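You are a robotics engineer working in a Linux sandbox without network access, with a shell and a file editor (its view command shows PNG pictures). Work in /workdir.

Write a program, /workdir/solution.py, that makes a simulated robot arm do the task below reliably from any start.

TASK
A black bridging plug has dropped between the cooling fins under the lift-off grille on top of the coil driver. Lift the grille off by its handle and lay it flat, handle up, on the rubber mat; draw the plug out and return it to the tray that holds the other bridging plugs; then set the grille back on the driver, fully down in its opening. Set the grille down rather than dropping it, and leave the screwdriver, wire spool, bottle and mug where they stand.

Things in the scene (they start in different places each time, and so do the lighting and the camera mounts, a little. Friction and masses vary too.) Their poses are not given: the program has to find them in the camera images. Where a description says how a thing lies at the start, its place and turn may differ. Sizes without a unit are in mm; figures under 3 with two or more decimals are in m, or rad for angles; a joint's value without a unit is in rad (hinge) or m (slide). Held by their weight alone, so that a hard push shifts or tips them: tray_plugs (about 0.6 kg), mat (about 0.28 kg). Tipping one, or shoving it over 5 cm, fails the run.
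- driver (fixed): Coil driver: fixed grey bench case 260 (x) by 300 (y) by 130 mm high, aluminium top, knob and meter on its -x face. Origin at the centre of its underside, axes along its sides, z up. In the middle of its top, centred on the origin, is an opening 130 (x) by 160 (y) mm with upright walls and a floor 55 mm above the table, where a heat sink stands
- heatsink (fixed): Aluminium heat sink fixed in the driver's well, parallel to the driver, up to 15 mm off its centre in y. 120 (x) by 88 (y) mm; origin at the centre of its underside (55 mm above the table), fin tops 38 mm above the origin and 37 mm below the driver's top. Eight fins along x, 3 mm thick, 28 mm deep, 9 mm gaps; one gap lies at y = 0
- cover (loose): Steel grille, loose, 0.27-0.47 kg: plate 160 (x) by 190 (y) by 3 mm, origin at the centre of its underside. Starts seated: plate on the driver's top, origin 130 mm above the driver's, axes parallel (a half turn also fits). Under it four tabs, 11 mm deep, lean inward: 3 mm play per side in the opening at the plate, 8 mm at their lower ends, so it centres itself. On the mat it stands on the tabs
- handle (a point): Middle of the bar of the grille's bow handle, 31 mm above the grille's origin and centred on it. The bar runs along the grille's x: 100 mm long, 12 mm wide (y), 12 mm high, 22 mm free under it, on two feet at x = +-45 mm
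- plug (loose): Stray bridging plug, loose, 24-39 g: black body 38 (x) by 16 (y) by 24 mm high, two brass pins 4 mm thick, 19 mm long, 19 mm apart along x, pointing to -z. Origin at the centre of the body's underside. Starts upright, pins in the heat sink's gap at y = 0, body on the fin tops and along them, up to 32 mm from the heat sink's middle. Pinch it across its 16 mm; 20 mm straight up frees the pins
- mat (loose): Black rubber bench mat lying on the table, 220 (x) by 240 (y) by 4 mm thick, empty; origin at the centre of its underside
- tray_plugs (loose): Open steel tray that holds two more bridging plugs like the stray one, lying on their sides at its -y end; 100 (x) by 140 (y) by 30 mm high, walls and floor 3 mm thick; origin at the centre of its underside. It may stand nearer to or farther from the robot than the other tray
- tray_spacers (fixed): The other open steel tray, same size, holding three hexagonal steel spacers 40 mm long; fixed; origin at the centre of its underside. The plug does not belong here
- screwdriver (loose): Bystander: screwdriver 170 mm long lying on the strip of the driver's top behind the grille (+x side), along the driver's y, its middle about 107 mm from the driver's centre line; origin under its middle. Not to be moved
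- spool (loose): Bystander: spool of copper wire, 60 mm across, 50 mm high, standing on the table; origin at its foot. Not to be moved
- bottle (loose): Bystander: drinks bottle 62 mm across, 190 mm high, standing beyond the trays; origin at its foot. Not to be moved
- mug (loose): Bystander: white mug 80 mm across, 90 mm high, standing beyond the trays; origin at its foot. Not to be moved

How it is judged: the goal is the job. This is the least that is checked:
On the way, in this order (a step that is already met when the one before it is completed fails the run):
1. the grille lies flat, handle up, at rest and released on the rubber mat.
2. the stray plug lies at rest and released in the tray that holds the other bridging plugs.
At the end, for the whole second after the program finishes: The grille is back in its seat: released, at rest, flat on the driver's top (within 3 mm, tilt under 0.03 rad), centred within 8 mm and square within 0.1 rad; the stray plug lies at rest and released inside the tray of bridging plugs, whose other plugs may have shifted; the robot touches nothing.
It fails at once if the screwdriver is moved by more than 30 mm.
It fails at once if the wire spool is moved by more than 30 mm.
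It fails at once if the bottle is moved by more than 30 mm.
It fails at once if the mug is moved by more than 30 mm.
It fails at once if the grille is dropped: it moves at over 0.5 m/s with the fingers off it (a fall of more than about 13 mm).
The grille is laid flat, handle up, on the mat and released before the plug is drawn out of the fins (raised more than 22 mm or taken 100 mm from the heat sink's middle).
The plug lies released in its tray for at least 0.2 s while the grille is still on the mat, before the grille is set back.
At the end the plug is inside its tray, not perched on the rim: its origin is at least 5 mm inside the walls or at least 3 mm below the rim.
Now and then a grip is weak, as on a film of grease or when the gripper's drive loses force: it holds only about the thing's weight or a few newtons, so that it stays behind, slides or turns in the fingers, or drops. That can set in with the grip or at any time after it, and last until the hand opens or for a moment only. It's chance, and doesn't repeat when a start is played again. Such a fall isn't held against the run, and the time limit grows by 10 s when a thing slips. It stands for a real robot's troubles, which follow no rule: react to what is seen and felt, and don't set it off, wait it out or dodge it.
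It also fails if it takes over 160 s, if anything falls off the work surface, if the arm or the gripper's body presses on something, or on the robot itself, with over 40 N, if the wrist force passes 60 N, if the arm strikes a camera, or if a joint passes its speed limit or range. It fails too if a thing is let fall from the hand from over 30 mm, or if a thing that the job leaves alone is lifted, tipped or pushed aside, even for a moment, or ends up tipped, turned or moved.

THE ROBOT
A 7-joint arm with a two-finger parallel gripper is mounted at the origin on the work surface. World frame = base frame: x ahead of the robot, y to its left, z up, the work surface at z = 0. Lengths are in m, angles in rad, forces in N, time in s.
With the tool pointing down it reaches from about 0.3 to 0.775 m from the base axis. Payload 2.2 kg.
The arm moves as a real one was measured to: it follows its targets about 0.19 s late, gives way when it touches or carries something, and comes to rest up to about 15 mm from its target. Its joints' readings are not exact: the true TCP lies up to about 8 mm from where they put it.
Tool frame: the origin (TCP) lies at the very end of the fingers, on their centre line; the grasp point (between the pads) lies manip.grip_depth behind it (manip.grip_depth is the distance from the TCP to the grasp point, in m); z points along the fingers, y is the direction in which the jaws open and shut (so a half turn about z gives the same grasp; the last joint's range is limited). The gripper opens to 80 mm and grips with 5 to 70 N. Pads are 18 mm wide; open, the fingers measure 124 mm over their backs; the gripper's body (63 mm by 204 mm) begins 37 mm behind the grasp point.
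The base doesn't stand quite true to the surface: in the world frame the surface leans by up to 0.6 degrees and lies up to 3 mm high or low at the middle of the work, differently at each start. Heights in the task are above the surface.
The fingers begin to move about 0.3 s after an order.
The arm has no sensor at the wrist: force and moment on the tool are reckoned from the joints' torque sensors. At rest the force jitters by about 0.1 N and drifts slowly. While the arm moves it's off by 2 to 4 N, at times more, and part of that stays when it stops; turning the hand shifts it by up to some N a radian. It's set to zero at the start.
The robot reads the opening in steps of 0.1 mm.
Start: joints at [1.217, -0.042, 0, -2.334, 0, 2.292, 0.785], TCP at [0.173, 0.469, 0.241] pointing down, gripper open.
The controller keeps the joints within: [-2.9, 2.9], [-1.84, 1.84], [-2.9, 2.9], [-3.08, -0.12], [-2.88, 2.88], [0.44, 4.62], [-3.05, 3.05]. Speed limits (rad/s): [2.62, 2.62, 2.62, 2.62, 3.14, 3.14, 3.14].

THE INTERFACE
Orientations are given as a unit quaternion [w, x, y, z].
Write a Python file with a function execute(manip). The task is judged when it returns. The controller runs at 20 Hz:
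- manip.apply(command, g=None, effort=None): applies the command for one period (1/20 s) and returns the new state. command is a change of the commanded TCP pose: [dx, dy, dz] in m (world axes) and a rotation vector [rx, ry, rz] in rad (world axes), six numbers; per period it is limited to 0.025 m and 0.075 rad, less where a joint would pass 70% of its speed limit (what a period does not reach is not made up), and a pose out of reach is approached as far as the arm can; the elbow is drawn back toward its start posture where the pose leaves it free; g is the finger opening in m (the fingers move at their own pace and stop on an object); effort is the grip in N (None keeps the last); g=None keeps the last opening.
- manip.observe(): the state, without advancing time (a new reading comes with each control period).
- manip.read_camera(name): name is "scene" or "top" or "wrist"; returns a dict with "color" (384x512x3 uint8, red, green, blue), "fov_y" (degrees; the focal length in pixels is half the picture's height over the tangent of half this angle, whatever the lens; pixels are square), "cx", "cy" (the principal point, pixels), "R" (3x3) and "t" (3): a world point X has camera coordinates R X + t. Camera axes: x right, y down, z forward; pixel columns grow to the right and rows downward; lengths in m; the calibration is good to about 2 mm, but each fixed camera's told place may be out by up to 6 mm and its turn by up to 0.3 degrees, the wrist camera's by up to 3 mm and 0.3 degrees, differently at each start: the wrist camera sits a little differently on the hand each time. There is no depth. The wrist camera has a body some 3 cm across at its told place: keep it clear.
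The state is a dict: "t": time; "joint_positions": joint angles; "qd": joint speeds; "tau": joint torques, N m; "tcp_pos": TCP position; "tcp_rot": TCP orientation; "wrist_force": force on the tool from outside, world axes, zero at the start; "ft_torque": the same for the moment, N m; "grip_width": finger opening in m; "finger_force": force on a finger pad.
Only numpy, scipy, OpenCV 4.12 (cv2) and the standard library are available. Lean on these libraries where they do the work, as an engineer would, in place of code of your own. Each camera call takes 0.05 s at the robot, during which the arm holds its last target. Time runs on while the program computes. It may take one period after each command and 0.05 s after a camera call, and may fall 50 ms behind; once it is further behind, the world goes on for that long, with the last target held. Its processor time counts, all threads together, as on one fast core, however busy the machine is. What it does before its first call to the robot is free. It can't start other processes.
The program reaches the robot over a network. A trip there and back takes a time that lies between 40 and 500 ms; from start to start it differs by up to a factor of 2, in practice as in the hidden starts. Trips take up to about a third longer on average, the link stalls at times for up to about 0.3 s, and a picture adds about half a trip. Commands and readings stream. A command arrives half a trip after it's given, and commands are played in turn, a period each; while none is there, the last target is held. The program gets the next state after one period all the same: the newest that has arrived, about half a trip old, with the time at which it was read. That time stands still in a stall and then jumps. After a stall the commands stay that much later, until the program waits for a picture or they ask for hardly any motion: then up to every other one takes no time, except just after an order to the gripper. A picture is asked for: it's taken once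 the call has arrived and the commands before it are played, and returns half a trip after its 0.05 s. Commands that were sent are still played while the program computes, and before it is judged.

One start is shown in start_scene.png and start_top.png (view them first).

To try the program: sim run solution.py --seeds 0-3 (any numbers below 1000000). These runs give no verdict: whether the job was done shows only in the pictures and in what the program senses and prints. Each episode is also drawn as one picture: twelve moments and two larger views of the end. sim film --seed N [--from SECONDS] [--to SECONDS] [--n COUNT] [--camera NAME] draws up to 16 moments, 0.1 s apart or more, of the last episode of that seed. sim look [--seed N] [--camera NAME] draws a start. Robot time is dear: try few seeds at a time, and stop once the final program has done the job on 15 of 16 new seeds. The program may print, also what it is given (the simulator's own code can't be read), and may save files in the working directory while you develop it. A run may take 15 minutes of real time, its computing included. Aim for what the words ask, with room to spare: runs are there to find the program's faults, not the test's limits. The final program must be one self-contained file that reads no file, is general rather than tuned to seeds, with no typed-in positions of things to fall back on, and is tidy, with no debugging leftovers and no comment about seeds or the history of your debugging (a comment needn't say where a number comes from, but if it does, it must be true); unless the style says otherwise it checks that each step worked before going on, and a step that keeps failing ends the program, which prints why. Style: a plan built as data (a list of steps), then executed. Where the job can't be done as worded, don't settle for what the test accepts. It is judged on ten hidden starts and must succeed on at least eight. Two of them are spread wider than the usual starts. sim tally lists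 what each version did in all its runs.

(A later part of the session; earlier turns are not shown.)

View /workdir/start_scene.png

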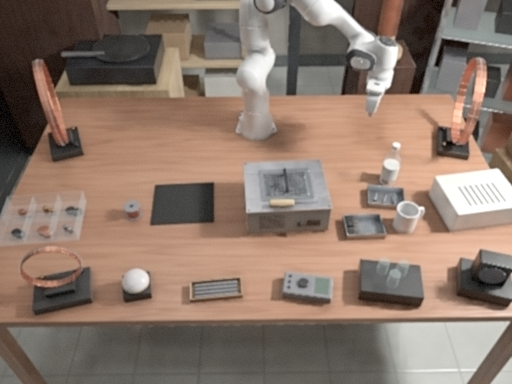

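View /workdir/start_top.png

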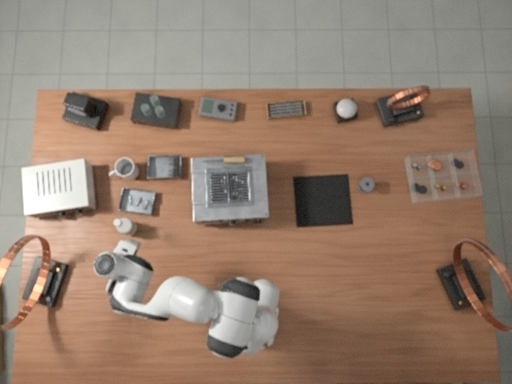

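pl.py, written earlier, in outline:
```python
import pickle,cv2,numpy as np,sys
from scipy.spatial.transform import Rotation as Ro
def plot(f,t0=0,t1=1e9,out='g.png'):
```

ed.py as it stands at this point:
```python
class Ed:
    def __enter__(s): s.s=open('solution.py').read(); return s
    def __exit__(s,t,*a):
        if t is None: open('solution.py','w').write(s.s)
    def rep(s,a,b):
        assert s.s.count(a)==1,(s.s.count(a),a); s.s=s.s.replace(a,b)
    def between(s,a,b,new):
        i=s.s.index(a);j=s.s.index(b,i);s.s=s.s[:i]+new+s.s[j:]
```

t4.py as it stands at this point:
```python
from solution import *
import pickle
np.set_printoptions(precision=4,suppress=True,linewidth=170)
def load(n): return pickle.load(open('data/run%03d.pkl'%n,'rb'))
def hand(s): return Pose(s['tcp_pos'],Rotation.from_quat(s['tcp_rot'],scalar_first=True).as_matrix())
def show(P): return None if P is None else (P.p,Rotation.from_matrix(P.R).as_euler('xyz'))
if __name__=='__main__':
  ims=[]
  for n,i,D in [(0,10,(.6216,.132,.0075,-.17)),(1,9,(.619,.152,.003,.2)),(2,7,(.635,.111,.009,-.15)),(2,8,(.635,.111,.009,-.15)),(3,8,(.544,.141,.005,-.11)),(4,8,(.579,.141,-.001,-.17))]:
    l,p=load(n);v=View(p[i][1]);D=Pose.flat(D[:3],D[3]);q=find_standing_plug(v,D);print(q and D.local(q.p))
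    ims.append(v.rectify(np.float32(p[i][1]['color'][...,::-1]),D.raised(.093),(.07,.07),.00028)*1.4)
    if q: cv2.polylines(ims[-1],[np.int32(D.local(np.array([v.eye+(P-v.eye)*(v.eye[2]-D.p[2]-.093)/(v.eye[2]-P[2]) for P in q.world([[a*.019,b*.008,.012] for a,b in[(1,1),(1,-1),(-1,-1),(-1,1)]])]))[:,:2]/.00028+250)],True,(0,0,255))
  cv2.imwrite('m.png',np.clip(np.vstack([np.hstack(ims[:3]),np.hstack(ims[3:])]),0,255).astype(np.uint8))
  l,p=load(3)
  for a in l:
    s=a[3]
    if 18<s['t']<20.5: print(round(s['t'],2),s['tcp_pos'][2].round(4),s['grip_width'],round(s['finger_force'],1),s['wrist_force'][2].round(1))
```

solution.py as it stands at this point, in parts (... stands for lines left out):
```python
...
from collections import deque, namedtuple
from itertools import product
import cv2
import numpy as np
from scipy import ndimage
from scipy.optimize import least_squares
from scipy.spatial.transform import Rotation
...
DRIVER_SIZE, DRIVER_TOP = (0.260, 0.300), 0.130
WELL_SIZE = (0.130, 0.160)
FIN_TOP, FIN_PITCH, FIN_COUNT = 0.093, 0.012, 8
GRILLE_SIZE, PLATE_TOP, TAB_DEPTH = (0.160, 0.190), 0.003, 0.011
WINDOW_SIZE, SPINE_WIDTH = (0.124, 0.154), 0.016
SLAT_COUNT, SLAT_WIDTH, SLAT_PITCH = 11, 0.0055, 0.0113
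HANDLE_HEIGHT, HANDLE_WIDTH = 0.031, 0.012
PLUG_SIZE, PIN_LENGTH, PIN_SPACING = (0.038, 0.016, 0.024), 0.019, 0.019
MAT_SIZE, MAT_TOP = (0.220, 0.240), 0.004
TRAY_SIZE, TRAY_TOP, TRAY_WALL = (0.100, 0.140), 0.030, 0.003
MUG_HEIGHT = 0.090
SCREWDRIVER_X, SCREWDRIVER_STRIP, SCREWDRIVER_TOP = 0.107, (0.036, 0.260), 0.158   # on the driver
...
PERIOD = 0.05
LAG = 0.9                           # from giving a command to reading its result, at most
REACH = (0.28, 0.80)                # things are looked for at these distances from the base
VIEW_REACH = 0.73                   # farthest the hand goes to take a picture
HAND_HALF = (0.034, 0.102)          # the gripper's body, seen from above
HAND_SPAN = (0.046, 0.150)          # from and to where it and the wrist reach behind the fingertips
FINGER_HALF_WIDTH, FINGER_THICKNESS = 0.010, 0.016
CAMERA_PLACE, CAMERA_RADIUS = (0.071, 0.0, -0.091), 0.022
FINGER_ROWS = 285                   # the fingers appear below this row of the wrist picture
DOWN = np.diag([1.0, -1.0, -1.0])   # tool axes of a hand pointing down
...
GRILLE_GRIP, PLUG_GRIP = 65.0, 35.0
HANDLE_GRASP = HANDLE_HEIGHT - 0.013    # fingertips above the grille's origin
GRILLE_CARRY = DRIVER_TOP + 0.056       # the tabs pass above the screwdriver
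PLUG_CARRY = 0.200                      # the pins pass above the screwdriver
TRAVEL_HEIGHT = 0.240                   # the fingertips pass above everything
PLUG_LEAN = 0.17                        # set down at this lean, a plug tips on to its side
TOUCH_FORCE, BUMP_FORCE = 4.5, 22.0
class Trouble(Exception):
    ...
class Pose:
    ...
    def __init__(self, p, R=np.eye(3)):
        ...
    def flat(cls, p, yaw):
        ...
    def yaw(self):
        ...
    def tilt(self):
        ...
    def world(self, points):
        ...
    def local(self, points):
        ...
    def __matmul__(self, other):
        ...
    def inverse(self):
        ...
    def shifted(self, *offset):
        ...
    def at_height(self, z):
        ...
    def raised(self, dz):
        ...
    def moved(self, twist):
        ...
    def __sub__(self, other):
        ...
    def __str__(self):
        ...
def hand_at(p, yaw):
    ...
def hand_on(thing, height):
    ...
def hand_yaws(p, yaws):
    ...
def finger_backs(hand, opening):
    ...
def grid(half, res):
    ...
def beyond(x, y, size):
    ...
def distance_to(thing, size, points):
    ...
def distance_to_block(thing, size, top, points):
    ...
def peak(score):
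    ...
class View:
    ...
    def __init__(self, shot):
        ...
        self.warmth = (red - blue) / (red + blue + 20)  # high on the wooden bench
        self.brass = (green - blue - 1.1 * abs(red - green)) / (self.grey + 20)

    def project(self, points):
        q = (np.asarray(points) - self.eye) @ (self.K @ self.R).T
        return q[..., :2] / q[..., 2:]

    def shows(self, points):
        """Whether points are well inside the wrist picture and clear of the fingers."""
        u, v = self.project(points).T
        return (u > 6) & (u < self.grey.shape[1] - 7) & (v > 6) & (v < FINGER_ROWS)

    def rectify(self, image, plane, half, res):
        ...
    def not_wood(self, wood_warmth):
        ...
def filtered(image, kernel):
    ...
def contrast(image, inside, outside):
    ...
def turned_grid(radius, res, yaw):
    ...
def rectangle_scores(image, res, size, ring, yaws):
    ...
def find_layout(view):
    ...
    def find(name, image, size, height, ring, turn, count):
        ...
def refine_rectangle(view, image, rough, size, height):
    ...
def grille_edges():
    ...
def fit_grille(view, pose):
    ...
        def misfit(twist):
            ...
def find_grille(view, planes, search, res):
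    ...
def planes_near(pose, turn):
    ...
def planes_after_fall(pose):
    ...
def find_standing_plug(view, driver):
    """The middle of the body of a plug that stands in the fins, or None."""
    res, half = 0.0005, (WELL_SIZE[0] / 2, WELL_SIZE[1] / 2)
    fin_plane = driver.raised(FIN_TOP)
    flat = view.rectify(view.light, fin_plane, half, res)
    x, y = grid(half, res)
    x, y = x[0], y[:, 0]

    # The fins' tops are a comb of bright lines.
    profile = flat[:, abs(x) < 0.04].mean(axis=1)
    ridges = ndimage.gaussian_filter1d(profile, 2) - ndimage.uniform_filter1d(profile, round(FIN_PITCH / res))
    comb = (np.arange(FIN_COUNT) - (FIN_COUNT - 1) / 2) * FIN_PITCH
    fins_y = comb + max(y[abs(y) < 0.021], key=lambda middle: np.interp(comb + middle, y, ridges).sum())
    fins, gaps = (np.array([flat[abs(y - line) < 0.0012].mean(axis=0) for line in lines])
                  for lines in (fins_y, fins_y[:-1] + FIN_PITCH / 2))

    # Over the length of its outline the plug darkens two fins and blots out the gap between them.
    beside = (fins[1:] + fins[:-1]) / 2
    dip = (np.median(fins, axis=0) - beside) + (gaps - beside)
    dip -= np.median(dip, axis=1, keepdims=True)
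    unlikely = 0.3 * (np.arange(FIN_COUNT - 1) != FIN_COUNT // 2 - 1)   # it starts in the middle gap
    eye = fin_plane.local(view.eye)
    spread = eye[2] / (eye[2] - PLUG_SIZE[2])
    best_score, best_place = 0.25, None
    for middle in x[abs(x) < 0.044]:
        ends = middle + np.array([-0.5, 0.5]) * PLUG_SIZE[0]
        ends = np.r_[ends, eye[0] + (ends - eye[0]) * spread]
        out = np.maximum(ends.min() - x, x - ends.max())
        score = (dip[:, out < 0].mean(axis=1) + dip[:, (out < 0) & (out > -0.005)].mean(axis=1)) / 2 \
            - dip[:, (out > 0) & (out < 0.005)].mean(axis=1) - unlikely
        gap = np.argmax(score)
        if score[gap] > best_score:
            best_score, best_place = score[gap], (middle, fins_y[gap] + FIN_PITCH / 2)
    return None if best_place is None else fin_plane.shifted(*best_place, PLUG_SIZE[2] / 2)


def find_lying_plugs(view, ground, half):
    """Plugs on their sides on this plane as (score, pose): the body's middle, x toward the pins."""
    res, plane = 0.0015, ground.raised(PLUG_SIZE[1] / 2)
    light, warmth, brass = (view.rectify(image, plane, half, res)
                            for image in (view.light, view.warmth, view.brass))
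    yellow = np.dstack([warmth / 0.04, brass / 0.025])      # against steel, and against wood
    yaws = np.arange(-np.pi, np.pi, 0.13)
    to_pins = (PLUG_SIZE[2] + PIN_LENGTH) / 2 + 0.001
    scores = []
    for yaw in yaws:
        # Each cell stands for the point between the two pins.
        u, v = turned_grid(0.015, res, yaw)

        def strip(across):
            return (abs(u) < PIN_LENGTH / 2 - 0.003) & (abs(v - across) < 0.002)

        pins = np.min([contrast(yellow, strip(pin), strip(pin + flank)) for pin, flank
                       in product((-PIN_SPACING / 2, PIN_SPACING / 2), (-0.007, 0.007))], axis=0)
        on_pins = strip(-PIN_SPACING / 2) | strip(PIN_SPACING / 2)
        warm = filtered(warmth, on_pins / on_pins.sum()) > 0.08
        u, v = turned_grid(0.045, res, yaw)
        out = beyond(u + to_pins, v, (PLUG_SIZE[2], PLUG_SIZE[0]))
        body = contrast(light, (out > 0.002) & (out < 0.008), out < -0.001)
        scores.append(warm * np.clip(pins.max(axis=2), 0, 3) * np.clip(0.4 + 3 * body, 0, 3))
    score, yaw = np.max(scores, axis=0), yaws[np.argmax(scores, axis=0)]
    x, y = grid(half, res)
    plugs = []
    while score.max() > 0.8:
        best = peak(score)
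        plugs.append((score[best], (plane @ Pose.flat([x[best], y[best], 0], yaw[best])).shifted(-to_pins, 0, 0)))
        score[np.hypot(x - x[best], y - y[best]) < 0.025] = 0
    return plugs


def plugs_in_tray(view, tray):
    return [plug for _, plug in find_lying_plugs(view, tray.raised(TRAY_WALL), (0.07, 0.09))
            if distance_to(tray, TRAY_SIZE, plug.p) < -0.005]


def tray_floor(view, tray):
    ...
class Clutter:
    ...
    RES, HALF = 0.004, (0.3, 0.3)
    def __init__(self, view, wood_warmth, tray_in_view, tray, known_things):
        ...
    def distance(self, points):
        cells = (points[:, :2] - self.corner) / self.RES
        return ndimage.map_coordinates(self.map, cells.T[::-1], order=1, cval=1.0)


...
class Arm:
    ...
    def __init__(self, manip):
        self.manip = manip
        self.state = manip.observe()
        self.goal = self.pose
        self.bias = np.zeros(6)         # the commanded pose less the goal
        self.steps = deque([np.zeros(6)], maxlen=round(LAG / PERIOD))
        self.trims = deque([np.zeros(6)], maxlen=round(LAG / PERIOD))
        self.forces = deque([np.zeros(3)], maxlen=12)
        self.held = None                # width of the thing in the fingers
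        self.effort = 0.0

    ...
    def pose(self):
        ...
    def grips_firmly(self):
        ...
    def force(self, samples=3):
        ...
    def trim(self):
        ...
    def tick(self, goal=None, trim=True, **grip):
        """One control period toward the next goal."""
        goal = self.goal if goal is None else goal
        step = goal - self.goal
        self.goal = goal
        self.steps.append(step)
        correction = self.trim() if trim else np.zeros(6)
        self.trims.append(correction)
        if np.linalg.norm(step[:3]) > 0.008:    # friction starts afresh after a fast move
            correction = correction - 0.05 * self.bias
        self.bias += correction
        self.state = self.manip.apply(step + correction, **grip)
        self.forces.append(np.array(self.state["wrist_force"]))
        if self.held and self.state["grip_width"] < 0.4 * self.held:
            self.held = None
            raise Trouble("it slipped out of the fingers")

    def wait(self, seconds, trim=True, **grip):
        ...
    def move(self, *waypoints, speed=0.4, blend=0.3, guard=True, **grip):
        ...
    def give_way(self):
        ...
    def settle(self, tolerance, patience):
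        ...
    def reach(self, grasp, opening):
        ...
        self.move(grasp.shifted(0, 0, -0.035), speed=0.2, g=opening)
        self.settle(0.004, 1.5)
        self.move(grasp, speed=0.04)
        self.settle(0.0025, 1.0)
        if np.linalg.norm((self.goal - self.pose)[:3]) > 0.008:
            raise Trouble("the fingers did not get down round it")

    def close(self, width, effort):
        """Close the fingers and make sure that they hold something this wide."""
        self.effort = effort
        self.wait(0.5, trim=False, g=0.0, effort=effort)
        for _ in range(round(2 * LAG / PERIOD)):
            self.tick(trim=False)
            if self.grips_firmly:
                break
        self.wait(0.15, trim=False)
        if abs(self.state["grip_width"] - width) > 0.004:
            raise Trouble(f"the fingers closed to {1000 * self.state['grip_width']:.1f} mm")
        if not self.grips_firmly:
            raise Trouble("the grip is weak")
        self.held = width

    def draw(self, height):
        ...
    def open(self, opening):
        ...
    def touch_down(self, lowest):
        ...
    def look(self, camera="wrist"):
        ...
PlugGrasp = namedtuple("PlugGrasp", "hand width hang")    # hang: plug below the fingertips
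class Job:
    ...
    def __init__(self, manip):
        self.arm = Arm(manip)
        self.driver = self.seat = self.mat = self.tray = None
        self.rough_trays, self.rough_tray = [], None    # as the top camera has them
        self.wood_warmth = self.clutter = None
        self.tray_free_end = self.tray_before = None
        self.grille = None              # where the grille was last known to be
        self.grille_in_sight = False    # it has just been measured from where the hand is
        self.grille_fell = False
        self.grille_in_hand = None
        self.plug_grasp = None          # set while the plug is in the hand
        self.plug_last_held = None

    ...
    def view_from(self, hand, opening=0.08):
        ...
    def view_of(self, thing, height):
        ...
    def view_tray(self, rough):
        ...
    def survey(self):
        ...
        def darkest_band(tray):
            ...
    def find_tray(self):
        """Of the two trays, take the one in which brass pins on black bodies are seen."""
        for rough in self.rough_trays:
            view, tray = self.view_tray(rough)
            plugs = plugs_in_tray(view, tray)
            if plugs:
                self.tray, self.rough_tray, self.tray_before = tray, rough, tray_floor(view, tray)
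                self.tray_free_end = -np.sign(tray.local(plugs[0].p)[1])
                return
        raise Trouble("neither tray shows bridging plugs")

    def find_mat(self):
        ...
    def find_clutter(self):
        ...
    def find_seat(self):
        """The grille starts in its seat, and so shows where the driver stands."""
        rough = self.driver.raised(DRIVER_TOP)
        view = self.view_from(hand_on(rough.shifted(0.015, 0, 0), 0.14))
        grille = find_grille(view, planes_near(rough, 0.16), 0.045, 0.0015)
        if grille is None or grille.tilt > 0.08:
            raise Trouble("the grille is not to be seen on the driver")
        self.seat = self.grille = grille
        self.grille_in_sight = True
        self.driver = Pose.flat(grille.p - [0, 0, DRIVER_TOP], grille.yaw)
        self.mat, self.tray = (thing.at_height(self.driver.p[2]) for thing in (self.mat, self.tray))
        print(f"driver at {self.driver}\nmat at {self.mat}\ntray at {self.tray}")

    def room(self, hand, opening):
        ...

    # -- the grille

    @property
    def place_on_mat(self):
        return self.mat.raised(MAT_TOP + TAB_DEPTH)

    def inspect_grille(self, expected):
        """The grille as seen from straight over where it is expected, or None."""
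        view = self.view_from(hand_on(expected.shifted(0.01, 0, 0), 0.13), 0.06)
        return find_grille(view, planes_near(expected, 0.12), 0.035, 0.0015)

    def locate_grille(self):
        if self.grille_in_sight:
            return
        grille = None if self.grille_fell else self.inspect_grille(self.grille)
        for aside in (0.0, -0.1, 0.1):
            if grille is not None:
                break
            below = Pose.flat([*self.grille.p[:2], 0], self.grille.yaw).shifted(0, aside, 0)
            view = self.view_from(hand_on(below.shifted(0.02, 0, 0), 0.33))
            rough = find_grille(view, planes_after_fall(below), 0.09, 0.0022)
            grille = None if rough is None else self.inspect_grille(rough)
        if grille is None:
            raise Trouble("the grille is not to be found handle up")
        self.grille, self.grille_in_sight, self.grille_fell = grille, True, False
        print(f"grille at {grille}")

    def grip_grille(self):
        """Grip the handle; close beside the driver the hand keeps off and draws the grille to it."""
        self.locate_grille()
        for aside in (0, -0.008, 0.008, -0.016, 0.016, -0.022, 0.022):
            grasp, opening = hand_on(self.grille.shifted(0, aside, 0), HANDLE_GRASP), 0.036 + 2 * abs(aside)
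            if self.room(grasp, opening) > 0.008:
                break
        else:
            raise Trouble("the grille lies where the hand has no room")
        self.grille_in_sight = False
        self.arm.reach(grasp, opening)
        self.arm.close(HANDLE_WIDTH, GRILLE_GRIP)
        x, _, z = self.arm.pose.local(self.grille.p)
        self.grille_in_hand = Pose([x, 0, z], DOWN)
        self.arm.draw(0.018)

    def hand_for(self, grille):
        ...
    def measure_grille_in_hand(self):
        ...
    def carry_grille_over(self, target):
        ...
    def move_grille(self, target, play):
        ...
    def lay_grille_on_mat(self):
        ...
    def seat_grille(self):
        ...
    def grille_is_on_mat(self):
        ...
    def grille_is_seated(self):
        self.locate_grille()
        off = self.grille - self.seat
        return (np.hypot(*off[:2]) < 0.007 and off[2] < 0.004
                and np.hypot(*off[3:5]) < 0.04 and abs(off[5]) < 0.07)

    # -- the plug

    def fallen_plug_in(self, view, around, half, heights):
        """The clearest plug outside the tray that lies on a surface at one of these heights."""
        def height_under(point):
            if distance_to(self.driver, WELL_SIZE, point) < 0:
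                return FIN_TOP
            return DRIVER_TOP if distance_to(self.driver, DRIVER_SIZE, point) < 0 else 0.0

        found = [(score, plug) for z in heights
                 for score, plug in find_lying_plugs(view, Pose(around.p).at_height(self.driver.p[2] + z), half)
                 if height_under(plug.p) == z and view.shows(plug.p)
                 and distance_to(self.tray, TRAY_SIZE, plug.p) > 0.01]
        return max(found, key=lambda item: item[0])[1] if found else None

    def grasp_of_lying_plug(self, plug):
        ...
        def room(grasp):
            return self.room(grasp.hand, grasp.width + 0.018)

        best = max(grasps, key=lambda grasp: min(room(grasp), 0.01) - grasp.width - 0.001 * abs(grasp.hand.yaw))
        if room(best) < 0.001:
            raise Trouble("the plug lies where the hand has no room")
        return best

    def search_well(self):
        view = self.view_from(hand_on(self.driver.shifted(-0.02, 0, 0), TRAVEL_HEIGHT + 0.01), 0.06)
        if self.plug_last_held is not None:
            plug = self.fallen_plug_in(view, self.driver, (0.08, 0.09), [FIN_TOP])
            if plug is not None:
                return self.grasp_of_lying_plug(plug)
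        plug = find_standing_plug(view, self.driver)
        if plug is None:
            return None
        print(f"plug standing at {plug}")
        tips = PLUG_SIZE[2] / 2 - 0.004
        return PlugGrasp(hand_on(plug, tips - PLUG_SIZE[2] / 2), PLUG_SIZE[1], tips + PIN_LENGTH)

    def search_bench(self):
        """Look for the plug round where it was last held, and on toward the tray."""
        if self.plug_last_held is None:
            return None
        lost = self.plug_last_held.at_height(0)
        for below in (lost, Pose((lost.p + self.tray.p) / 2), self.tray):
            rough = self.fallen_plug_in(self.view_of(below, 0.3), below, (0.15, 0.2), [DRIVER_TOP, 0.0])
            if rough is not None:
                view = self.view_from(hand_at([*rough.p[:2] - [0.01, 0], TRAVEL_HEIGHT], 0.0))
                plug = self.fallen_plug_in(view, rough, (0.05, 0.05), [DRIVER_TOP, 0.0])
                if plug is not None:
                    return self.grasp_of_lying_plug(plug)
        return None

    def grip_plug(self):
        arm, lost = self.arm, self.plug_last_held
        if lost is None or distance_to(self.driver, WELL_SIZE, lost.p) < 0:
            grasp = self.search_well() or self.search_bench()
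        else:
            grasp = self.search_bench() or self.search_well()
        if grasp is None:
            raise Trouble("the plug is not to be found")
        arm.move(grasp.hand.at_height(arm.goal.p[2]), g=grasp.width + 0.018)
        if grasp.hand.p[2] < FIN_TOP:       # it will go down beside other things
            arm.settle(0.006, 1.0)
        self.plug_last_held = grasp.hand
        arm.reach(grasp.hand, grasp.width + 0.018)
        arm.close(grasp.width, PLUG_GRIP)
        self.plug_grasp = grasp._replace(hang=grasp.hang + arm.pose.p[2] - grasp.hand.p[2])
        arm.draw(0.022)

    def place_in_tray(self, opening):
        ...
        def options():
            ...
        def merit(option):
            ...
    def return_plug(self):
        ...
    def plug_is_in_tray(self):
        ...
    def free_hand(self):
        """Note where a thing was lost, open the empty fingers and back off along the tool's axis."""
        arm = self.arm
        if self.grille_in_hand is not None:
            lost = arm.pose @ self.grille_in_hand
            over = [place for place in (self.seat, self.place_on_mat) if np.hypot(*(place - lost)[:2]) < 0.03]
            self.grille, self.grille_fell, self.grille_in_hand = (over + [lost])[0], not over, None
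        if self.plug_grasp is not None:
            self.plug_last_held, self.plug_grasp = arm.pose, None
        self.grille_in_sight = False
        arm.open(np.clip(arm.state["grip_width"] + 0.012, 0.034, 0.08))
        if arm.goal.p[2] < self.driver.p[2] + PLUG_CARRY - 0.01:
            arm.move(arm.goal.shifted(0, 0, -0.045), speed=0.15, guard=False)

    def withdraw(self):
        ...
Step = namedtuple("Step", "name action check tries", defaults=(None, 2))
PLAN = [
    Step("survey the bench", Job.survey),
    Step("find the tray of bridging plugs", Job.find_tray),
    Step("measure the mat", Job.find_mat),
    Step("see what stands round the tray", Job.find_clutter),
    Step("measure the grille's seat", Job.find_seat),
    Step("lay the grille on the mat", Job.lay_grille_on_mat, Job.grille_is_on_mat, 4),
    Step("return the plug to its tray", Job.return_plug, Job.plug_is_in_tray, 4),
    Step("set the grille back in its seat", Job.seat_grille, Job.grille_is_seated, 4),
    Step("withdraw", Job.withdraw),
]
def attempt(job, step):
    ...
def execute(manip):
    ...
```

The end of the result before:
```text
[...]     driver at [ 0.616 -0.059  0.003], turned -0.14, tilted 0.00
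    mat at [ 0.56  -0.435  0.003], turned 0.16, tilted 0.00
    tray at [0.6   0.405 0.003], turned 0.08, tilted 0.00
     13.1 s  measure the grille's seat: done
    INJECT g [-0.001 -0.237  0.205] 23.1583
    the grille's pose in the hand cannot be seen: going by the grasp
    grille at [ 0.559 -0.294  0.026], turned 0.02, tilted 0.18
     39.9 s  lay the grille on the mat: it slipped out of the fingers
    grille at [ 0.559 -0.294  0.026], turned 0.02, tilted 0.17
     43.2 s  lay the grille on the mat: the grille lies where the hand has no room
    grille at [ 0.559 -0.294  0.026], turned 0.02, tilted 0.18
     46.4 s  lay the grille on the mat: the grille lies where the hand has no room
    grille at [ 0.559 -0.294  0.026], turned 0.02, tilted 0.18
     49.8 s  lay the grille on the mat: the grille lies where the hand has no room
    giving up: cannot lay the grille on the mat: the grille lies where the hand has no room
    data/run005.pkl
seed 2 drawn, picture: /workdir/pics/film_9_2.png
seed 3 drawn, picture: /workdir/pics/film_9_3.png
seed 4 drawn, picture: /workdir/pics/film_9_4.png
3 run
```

```bash
cd /workdir; python3 -c "
from pl import *
mont('data/run007.pkl',.75,5,'m.png',range(4,40)); mont('data/run005.pkl',1,3,'m2.png',range(5,8)); plot('data/run007.pkl',18,70,'g.png')"; sim tally | tail -2
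```

View /workdir/m.png

View /workdir/m2.png

View /workdir/g.png

```text
version 5, dev.py: 3 runs, on seeds 2-4; peak wrist force 10 N, highest fall 112 mm, largest shift of a thing to be left alone 0 mm
The program as it stands hasn't run.
```

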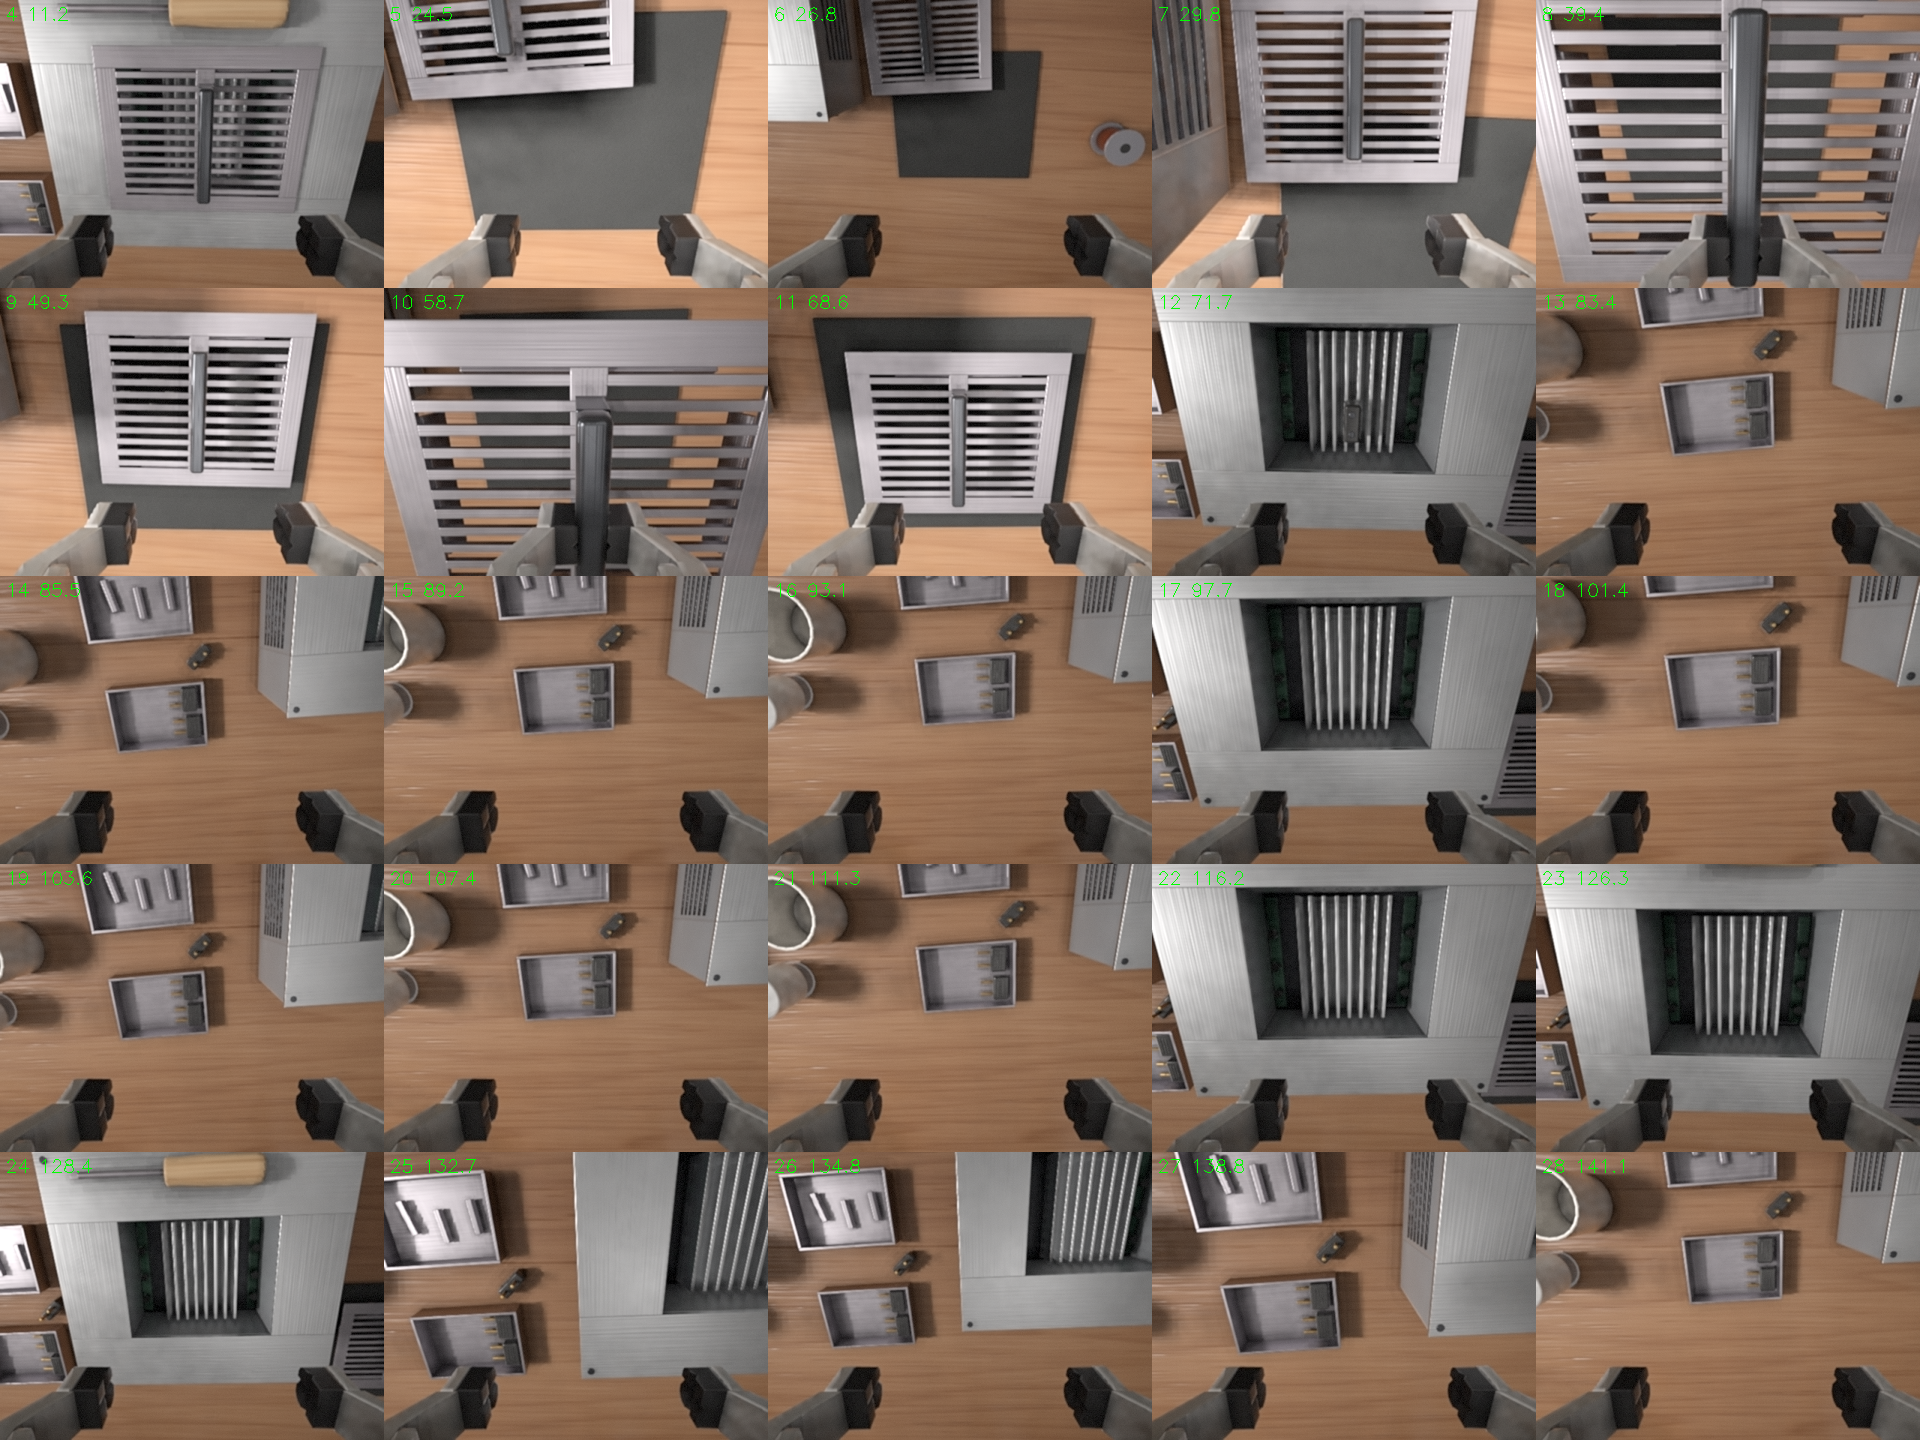

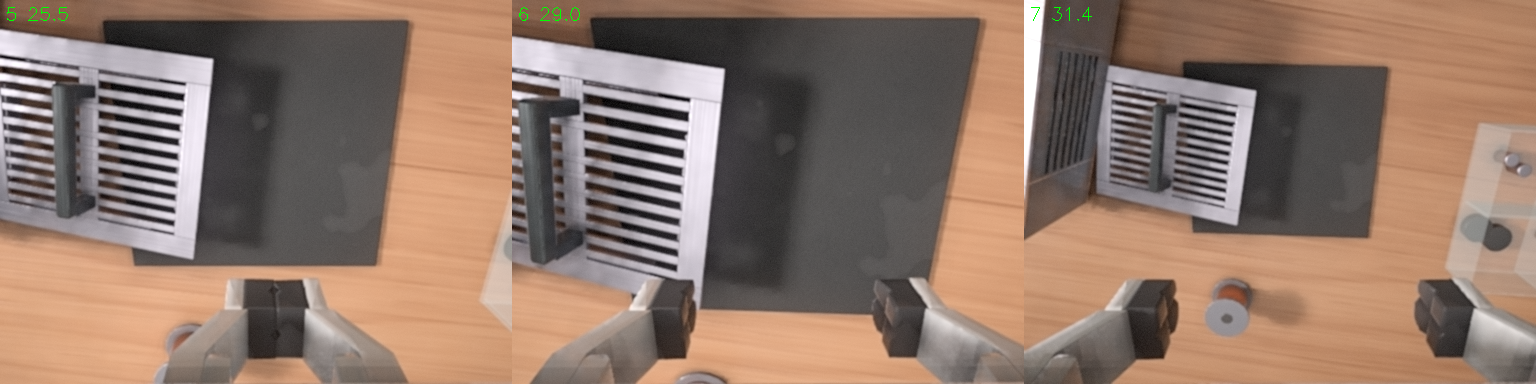

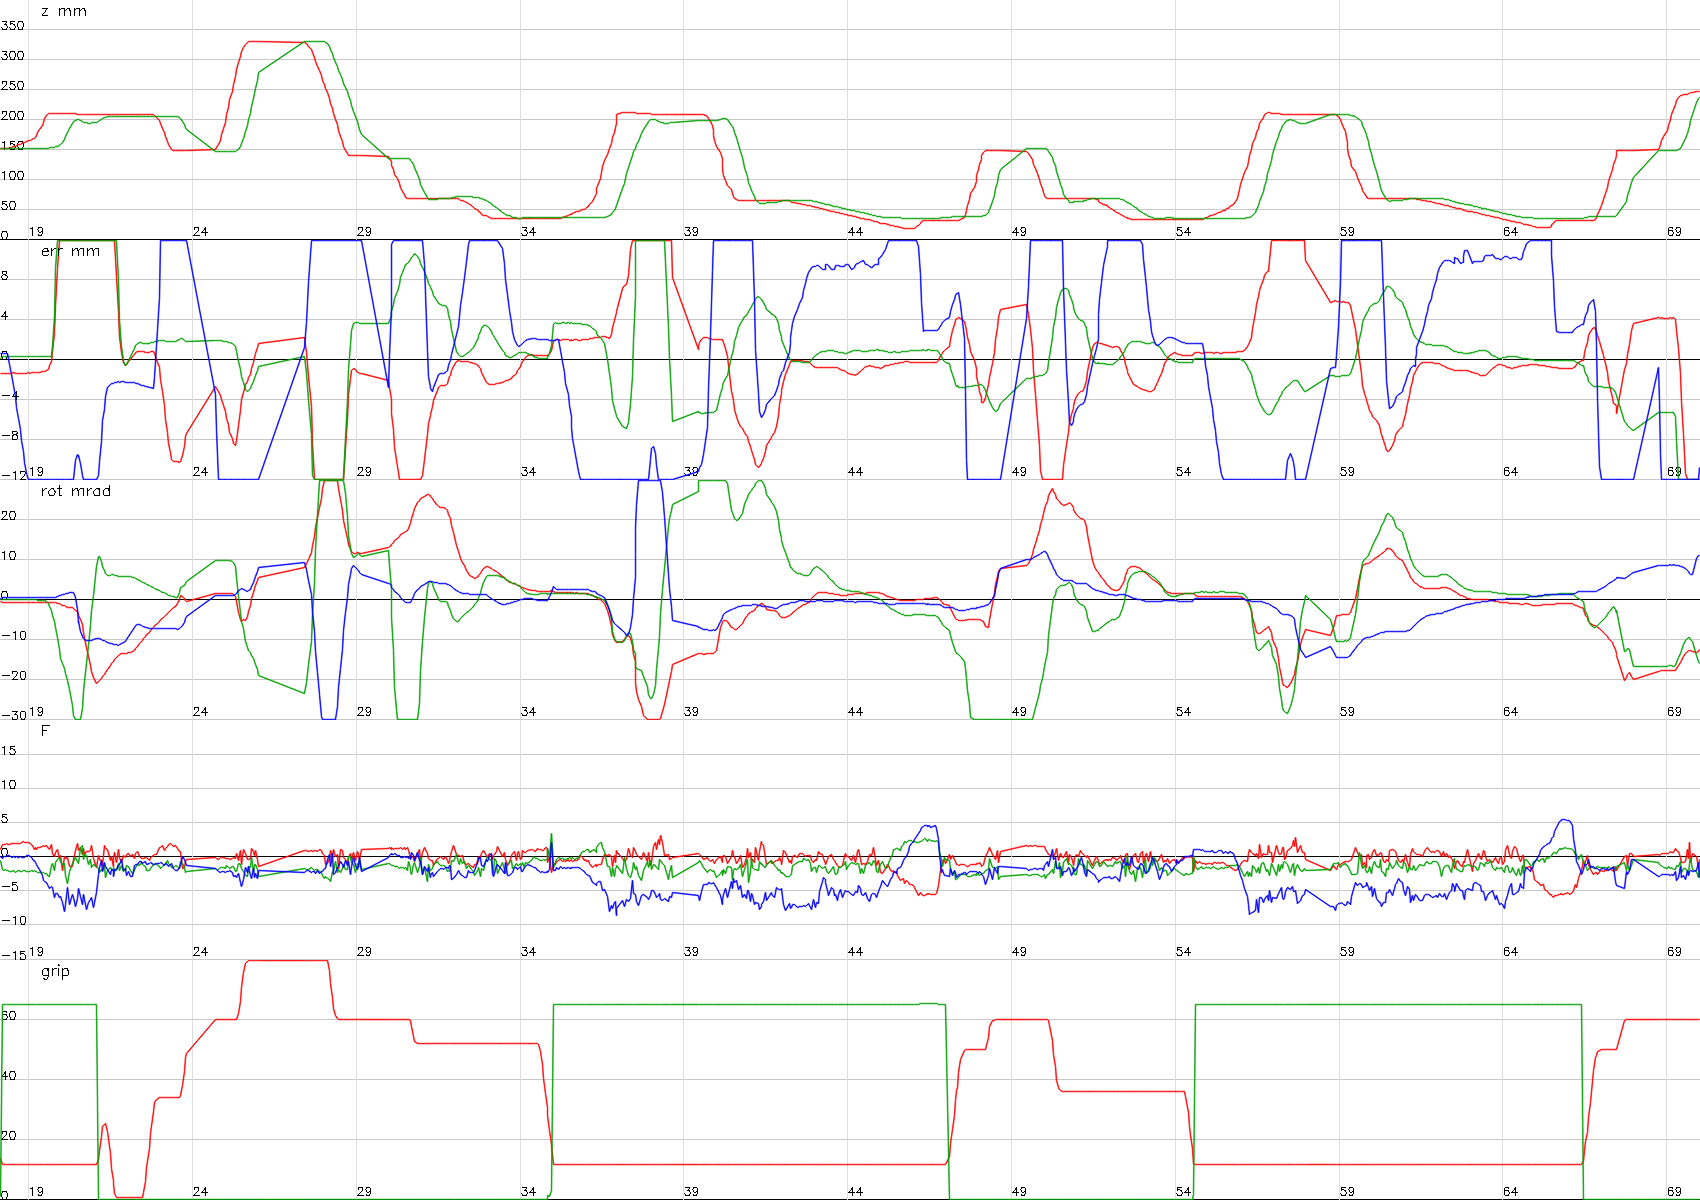

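```bash
cd /workdir; python3 - <<'E'
from ed import Ed
with Ed() as e:
    e.rep("""        if self.held and self.state["grip_width"] < 0.4 * self.held:
""","""        if self.held and self.state["finger_force"] > 1 and self.state["grip_width"] > 0.8 * self.held:
            self.last_held = self.pose
        if self.held and self.state["grip_width"] < 0.4 * self.held:
""")
    e.rep("""        self.effort = 0.0
""","""        self.last_held = self.pose      # where the hand was when it last felt a thing
        self.effort = 0.0
""")
    e.rep("lost = arm.pose @ self.grille_in_hand","lost = arm.last_held @ self.grille_in_hand")
    e.rep("self.plug_last_held, self.plug_grasp = arm.pose, None","self.plug_last_held, self.plug_grasp = arm.last_held, None")
    e.between("    def close(self","        self.effort = effort",'''    def close(self, narrowest, widest, effort):
        """Close the fingers and make sure that they hold something of the right width."""
''')
    e.rep("""        if abs(self.state["grip_width"] - width) > 0.004:
            raise Trouble(f"the fingers closed to {1000 * self.state['grip_width']:.1f} mm")""","""        width = self.state["grip_width"]
        if not narrowest < width < widest:
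            raise Trouble(f"the fingers closed to {1000 * width:.1f} mm")""")
    e.rep("self.held = width\n","self.held, self.last_held = width, self.pose\n")
    e.rep("self.arm.close(HANDLE_WIDTH, GRILLE_GRIP)","self.arm.close(HANDLE_WIDTH - 0.003, HANDLE_WIDTH + 0.004, GRILLE_GRIP)")
    e.rep("""        arm.close(grasp.width, PLUG_GRIP)
        self.plug_grasp = grasp._replace(hang""","""        arm.close(PLUG_SIZE[1] - 0.003, grasp.width + 0.008, PLUG_GRIP)
        self.plug_grasp = grasp._replace(width=arm.held, hang""")
    e.rep("best_score, best_place = 0.25, None","best_score, best_place = 0.45, None")
    e.rep("unlikely = 0.3 *","unlikely = 0.25 *")
    e.between("    def inspect_grille","    def locate_grille",'''    def inspect_grille(self, expected):
        """The grille as seen from straight over it, or None if it is not about where expected."""
        for _ in range(3):
            view = self.view_from(hand_on(expected.shifted(0.01, 0, 0), 0.13), 0.06)
            grille = find_grille(view, planes_near(expected, 0.12), 0.06, 0.0015)
            if grille is None or np.linalg.norm(grille.p - expected.p) < 0.018:
                return grille
            expected = grille       # with part of it out of the picture, slats can be miscounted
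        return None

''')
    e.rep("hand_on(below.shifted(0.02, 0, 0), 0.33)","hand_on(below.shifted(0.06, 0, 0), 0.34)")
    e.rep("planes_after_fall(below), 0.09,","planes_after_fall(below), 0.11,")
    e.between("        for aside in (0, -0.008","        else:\n            raise Trouble(\"the grille lies",'''        handle = self.grille.shifted(0, 0, HANDLE_HEIGHT)
        frames = [handle] + [Pose.flat(handle.p, handle.yaw)] * int(handle.tilt < 0.35)
        for aside, frame in product((0, -0.008, 0.008, -0.016, 0.016, -0.022, 0.022, -0.027, 0.027), frames):
            grasp = hand_on(frame.shifted(0, aside, 0), HANDLE_GRASP - HANDLE_HEIGHT)
            opening = min(0.036 + 2 * abs(aside), 0.08)
            if self.room(grasp, opening) > 0.008:
                break
''')
    e.rep("""        x, _, z = self.arm.pose.local(self.grille.p)
        self.grille_in_hand = Pose([x, 0, z], DOWN)
""","""        x, _, z = self.arm.pose.local(handle.p)
        self.grille_in_hand = Pose([x, 0, z + HANDLE_HEIGHT], DOWN)
""")
    e.rep('''def plugs_in_tray(''','''def find_black_lump(view, ground, half, wood_warmth, allowed):
    """The clearest black thing of a plug's size on this plane as (score, pose), x along it."""
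    res, plane = 0.002, ground.raised(PLUG_SIZE[2] / 2)
    light, neutral = (view.rectify(image, plane, half, res) for image in (view.light, view.not_wood(wood_warmth)))
    black = neutral * np.clip((ndimage.percentile_filter(light, 70, footprint=SPARSE_PATCH) - light) / 0.3, 0, 1)
    score, yaw = rectangle_scores(black, res, (PLUG_SIZE[0], 0.020), 0.008, np.arange(-1.55, 1.6, 0.1))
    x, y = grid(half, res)
    cells = plane.world(np.dstack([x, y, 0 * x]))
    score *= allowed(cells) & view.shows(cells)
    best = peak(score)
    return score[best], Pose.flat(cells[best], yaw[best])


def plugs_in_tray(''')
    e.rep("ndimage.percentile_filter(light, 70, footprint=SPARSE_PATCH) - light","cv2.blur(light, (35, 35)) - light")
    e.rep("        u, v = self.project(points).T\n","        u, v = np.moveaxis(self.project(points), -1, 0)\n")
    e.rep('''    def shows(self''','''    def sighted_through(self, points, z):
        """Where the lines of sight to the points cross this height."""
        return self.eye + (points - self.eye) * (z - self.eye[2]) / (points[..., 2:] - self.eye[2])

    def shows(self''')
    e.rep("""        cells = (points[:, :2] - self.corner) / self.RES
        return ndimage.map_coordinates(self.map, cells.T[::-1], order=1, cval=1.0)""","""        cells = (points[..., :2] - self.corner) / self.RES
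        return ndimage.map_coordinates(self.map, [cells[..., 1], cells[..., 0]], order=1, cval=1.0)""")
    e.between("    def fallen_plug_in","    def search_well",'''    def lump_in(self, view, around, half):
        """Something like a plug on the driver's top or on the open bench: its pose, or None."""
        def on_driver(cells):
            return ((distance_to(self.driver, DRIVER_SIZE, cells) < -0.005)
                    & (distance_to(self.driver, WELL_SIZE, cells) > 0.01))

        def on_bench(cells):
            clear = distance_to(self.mat, MAT_SIZE, cells) > 0.01
            for z in (0.012, 0.06, DRIVER_TOP):
                crossing = view.sighted_through(cells, self.driver.p[2] + z)
                clear &= distance_to(self.driver, DRIVER_SIZE, crossing) > 0.008
                clear &= self.clutter.distance(crossing) > 0.01
            for tray in (self.tray, self.other_tray):
                clear &= distance_to(tray, TRAY_SIZE, cells) > 0.008
            return clear & (np.linalg.norm(cells, axis=2) < REACH[1])

        score, lump = max((find_black_lump(view, Pose(around.p).at_height(self.driver.p[2] + z), half,
                                           self.wood_warmth, allowed)
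                           for z, allowed in ((DRIVER_TOP, on_driver), (0.0, on_bench))), key=lambda found: found[0])
        return lump if score > 0.4 else None

    def best_grasp(self, body, sides):
        """A grasp on a fallen plug; `sides` lists (quarter turns, width, middle along its x)."""
        print(f"fallen plug at {body}")
        tips = 0.004
        grasps = []
        for quarters, width, middle in sides:
            p = body.world([middle, 0, tips])
            grasps += [PlugGrasp(hand_at(p, yaw), width, tips)
                       for yaw in hand_yaws(p, body.yaw + (quarters + np.arange(-4, 5, 2)) * np.pi / 2)]

        def room(grasp):
            fingers = finger_backs(grasp.hand, grasp.width + 0.018)
            walls = min(abs(distance_to(tray, TRAY_SIZE, fingers)).min() for tray in (self.tray, self.other_tray))
            return min(self.room(grasp.hand, grasp.width + 0.018), walls + 0.002)

        best = max(grasps, key=lambda grasp: min(room(grasp), 0.012) - grasp.width - 0.001 * abs(grasp.hand.yaw))
        if room(best) < 0.001:
            raise Trouble("the plug lies where the hand has no room")
        return best

    def grasp_of_lying_plug(self, plug):
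        """Across the body's length if there is room, else from the body's top to the pins' tips."""
        return self.best_grasp(plug.raised(-PLUG_SIZE[1] / 2),
                               [(0, PLUG_SIZE[0], 0), (1, PLUG_SIZE[2] + PIN_LENGTH, PIN_LENGTH / 2)])

''')
    e.rep("""            plug = self.fallen_plug_in(view, self.driver, (0.08, 0.09), [FIN_TOP])
            if plug is not None:
                return self.grasp_of_lying_plug(plug)
""","""            lying = find_lying_plugs(view, self.driver.raised(FIN_TOP), [s / 2 for s in WELL_SIZE])
            if lying:
                return self.grasp_of_lying_plug(lying[0])
""")
    e.between("    def search_bench","    def grip_plug",'''    def search_bench(self):
        """Look for the plug from where it was last held on toward the tray."""
        if self.plug_last_held is None:
            return None
        lost = self.plug_last_held.at_height(self.driver.p[2])
        for below in (Pose((lost.p + self.tray.p) / 2), lost, self.tray):
            view = self.view_of(below.shifted(0.03, 0, 0), 0.32)
            lump = self.lump_in(view, below, (0.22, 0.3))
            if lump is not None:
                view = self.view_from(hand_at([*lump.p[:2] - [0.03, 0], TRAVEL_HEIGHT], 0.0))
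                lump = self.lump_in(view, lump, (0.05, 0.05))
            if lump is not None:
                ground = lump.raised(-PLUG_SIZE[2] / 2)
                lying = [plug for plug in find_lying_plugs(view, ground, (0.04, 0.04))
                         if np.linalg.norm(plug.p - lump.p) < 0.018]
                if lying:
                    return self.grasp_of_lying_plug(lying[0])
                # No pins beside it: it stands on its head or on an end.
                return self.best_grasp(ground, [(0, PLUG_SIZE[2], 0), (1, PLUG_SIZE[0], 0)])
            for plug in plugs_in_tray(view, self.other_tray):
                return self.grasp_of_lying_plug(plug)
        return None

''')
    e.rep("as (score, pose): the body's middle","best first: the body's middle")
    e.rep("on this plane best first","on this plane, best first")
    e.rep("plugs.append((score[best], (plane @ Pose.flat([x[best], y[best], 0], yaw[best])).shifted(-to_pins, 0, 0)))","plugs.append((plane @ Pose.flat([x[best], y[best], 0], yaw[best])).shifted(-to_pins, 0, 0))")
    e.rep("for _, plug in find_lying_plugs(view, tray","for plug in find_lying_plugs(view, tray")
    e.rep("self.driver = self.seat = self.mat = self.tray = None","self.driver = self.seat = self.mat = self.tray = self.other_tray = None")
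    e.rep("""                self.tray_free_end = -np""","""                other, = (pose for pose in self.rough_trays if pose is not rough)
                self.other_tray = Pose(other.p + tray.p - rough.p, other.R)
                self.tray_free_end = -np""")
    e.rep("""        self.mat, self.tray = (thing.at_height(self.driver.p[2]) for thing in (self.mat, self.tray))
""","""        self.mat, self.tray, self.other_tray = (thing.at_height(self.driver.p[2])
                                                for thing in (self.mat, self.tray, self.other_tray))
""")
E
cat > t7.py <<'E'
from t4 import *
import time
def replay(n):
    l,p=load(n);j=Job.__new__(Job);it=iter(p)
    class A:
        goal=Pose([0,0,.3],DOWN)
        def look(s,c='wrist'): return View(next(it)[1])
        def move(s,*a,**k): pass
    j.arm=A();j.survey();j.find_tray();j.find_mat();j.find_clutter();j.find_seat();return j,p
if __name__=='__main__':
    import solution as S
    j,p=replay(7)
    _f=S.find_black_lump
    def f(*a):
        r=_f(*a);print('      ',round(float(r[0]),2),r[1]);return r
    S.find_black_lump=f
    for i in (13,14,15,24,25,26,27,28):
        v=View(p[i][1]);t=time.time();print(i,j.lump_in(v,hand(p[i][2]).shifted(-.05,0,0),(.22,.3)),time.time()-t)
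    for i in (12,17,22,23): v=View(p[i][1]);print(i,find_standing_plug(v,j.driver),find_lying_plugs(v,j.driver.raised(FIN_TOP),(.065,.08)))
    v=View(p[7][1]);print(find_grille(v,planes_near(Pose.flat([.571,-.252,.015],.12),.12),.06,.0015))
    v=View(p[6][1]);t=time.time();print(find_grille(v,planes_after_fall(Pose.flat([.53,-.25,0],.06)),.11,.0022),time.time()-t)
    g=j.best_grasp(j.lump_in(View(p[13][1]),Pose([.5,.25,0]),(.05,.05)).raised(-.012),[(0,.024,0),(1,.038,0)]);print(g.hand,g.width)
    j,p=replay(5);v=View(p[7][1]);g=find_grille(v,planes_after_fall(Pose.flat([.56,-.33,0],.06)),.11,.0022);print(show(g))
    h=g.shifted(0,0,.031)
    for a in(0,-.016,-.022,-.027): print([j.room(hand_on(fr.shifted(0,a,0),-.013),.08) for fr in(h,Pose.flat(h.p,h.yaw))])
E
python3 t7.py
```

```text
driver at [0.627 0.009 0.003], turned 0.06, tilted 0.00
mat at [ 0.481 -0.314  0.003], turned 0.05, tilted 0.00
tray at [0.46  0.31  0.003], turned 0.08, tilted 0.00
       0.05 [0.503 0.147 0.145], turned 1.25, tilted 0.00
       0.43 [0.553 0.247 0.015], turned -0.75, tilted 0.00
13 [0.553 0.247 0.015], turned -0.75, tilted 0.00 0.2548074722290039
       0.3 [0.586 0.099 0.145], turned 0.25, tilted 0.00
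       0.38 [0.552 0.247 0.015], turned -0.75, tilted 0.00
14 None 0.23562002182006836
       0.05 [0.572 0.129 0.145], turned -1.55, tilted 0.00
       0.43 [0.554 0.247 0.015], turned -0.75, tilted 0.00
15 [0.554 0.247 0.015], turned -0.75, tilted 0.00 0.24213004112243652
       0.41 [0.732 0.064 0.145], turned 1.55, tilted 0.00
       0.31 [0.546 0.238 0.015], turned -1.05, tilted 0.00
24 [0.732 0.064 0.145], turned 1.55, tilted 0.00 0.24304866790771484
       0.16 [0.52  0.065 0.145], turned 0.85, tilted 0.00
       0.24 [0.548 0.245 0.015], turned -0.85, tilted 0.00
25 None 0.22734498977661133
       0.09 [0.576 0.098 0.145], turned 1.55, tilted 0.00
       0.29 [0.55  0.246 0.015], turned -0.95, tilted 0.00
26 None 0.22224831581115723
       0.28 [0.578 0.103 0.145], turned -1.55, tilted 0.00
       0.33 [0.55  0.247 0.015], turned -0.95, tilted 0.00
27 None 0.23784923553466797
       0.05 [0.506 0.146 0.145], turned 1.25, tilted 0.00
       0.44 [0.554 0.248 0.015], turned -0.75, tilted 0.00
28 [0.554 0.248 0.015], turned -0.75, tilted 0.00 0.23116612434387207
12 [0.607 0.008 0.108], turned 0.06, tilted 0.00 []
17 None []
22 None []
23 None []
[ 0.605 -0.248  0.015], turned 0.12, tilted 0.02
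[ 0.603 -0.252  0.013], turned 0.11, tilted 0.06 0.7731122970581055
       0.0 [0.45  0.2   0.145], turned 0.05, tilted 0.00
       0.41 [0.55  0.252 0.015], turned -0.05, tilted 0.00
fallen plug at [0.55  0.252 0.003], turned -0.05, tilted 0.00
Traceback (most recent call last):
  File "/workdir/t7.py", line 22, in <module>
    g=j.best_grasp(j.lump_in(View(p[13][1]),Pose([.5,.25,0]),(.05,.05)).raised(-.012),[(0,.024,0),(1,.038,0)]);print(g.hand,g.width)
  File "/workdir/solution.py", line 897, in best_grasp
    raise Trouble("the plug lies where the hand has no room")
solution.Trouble: the plug lies where the hand has no room
```

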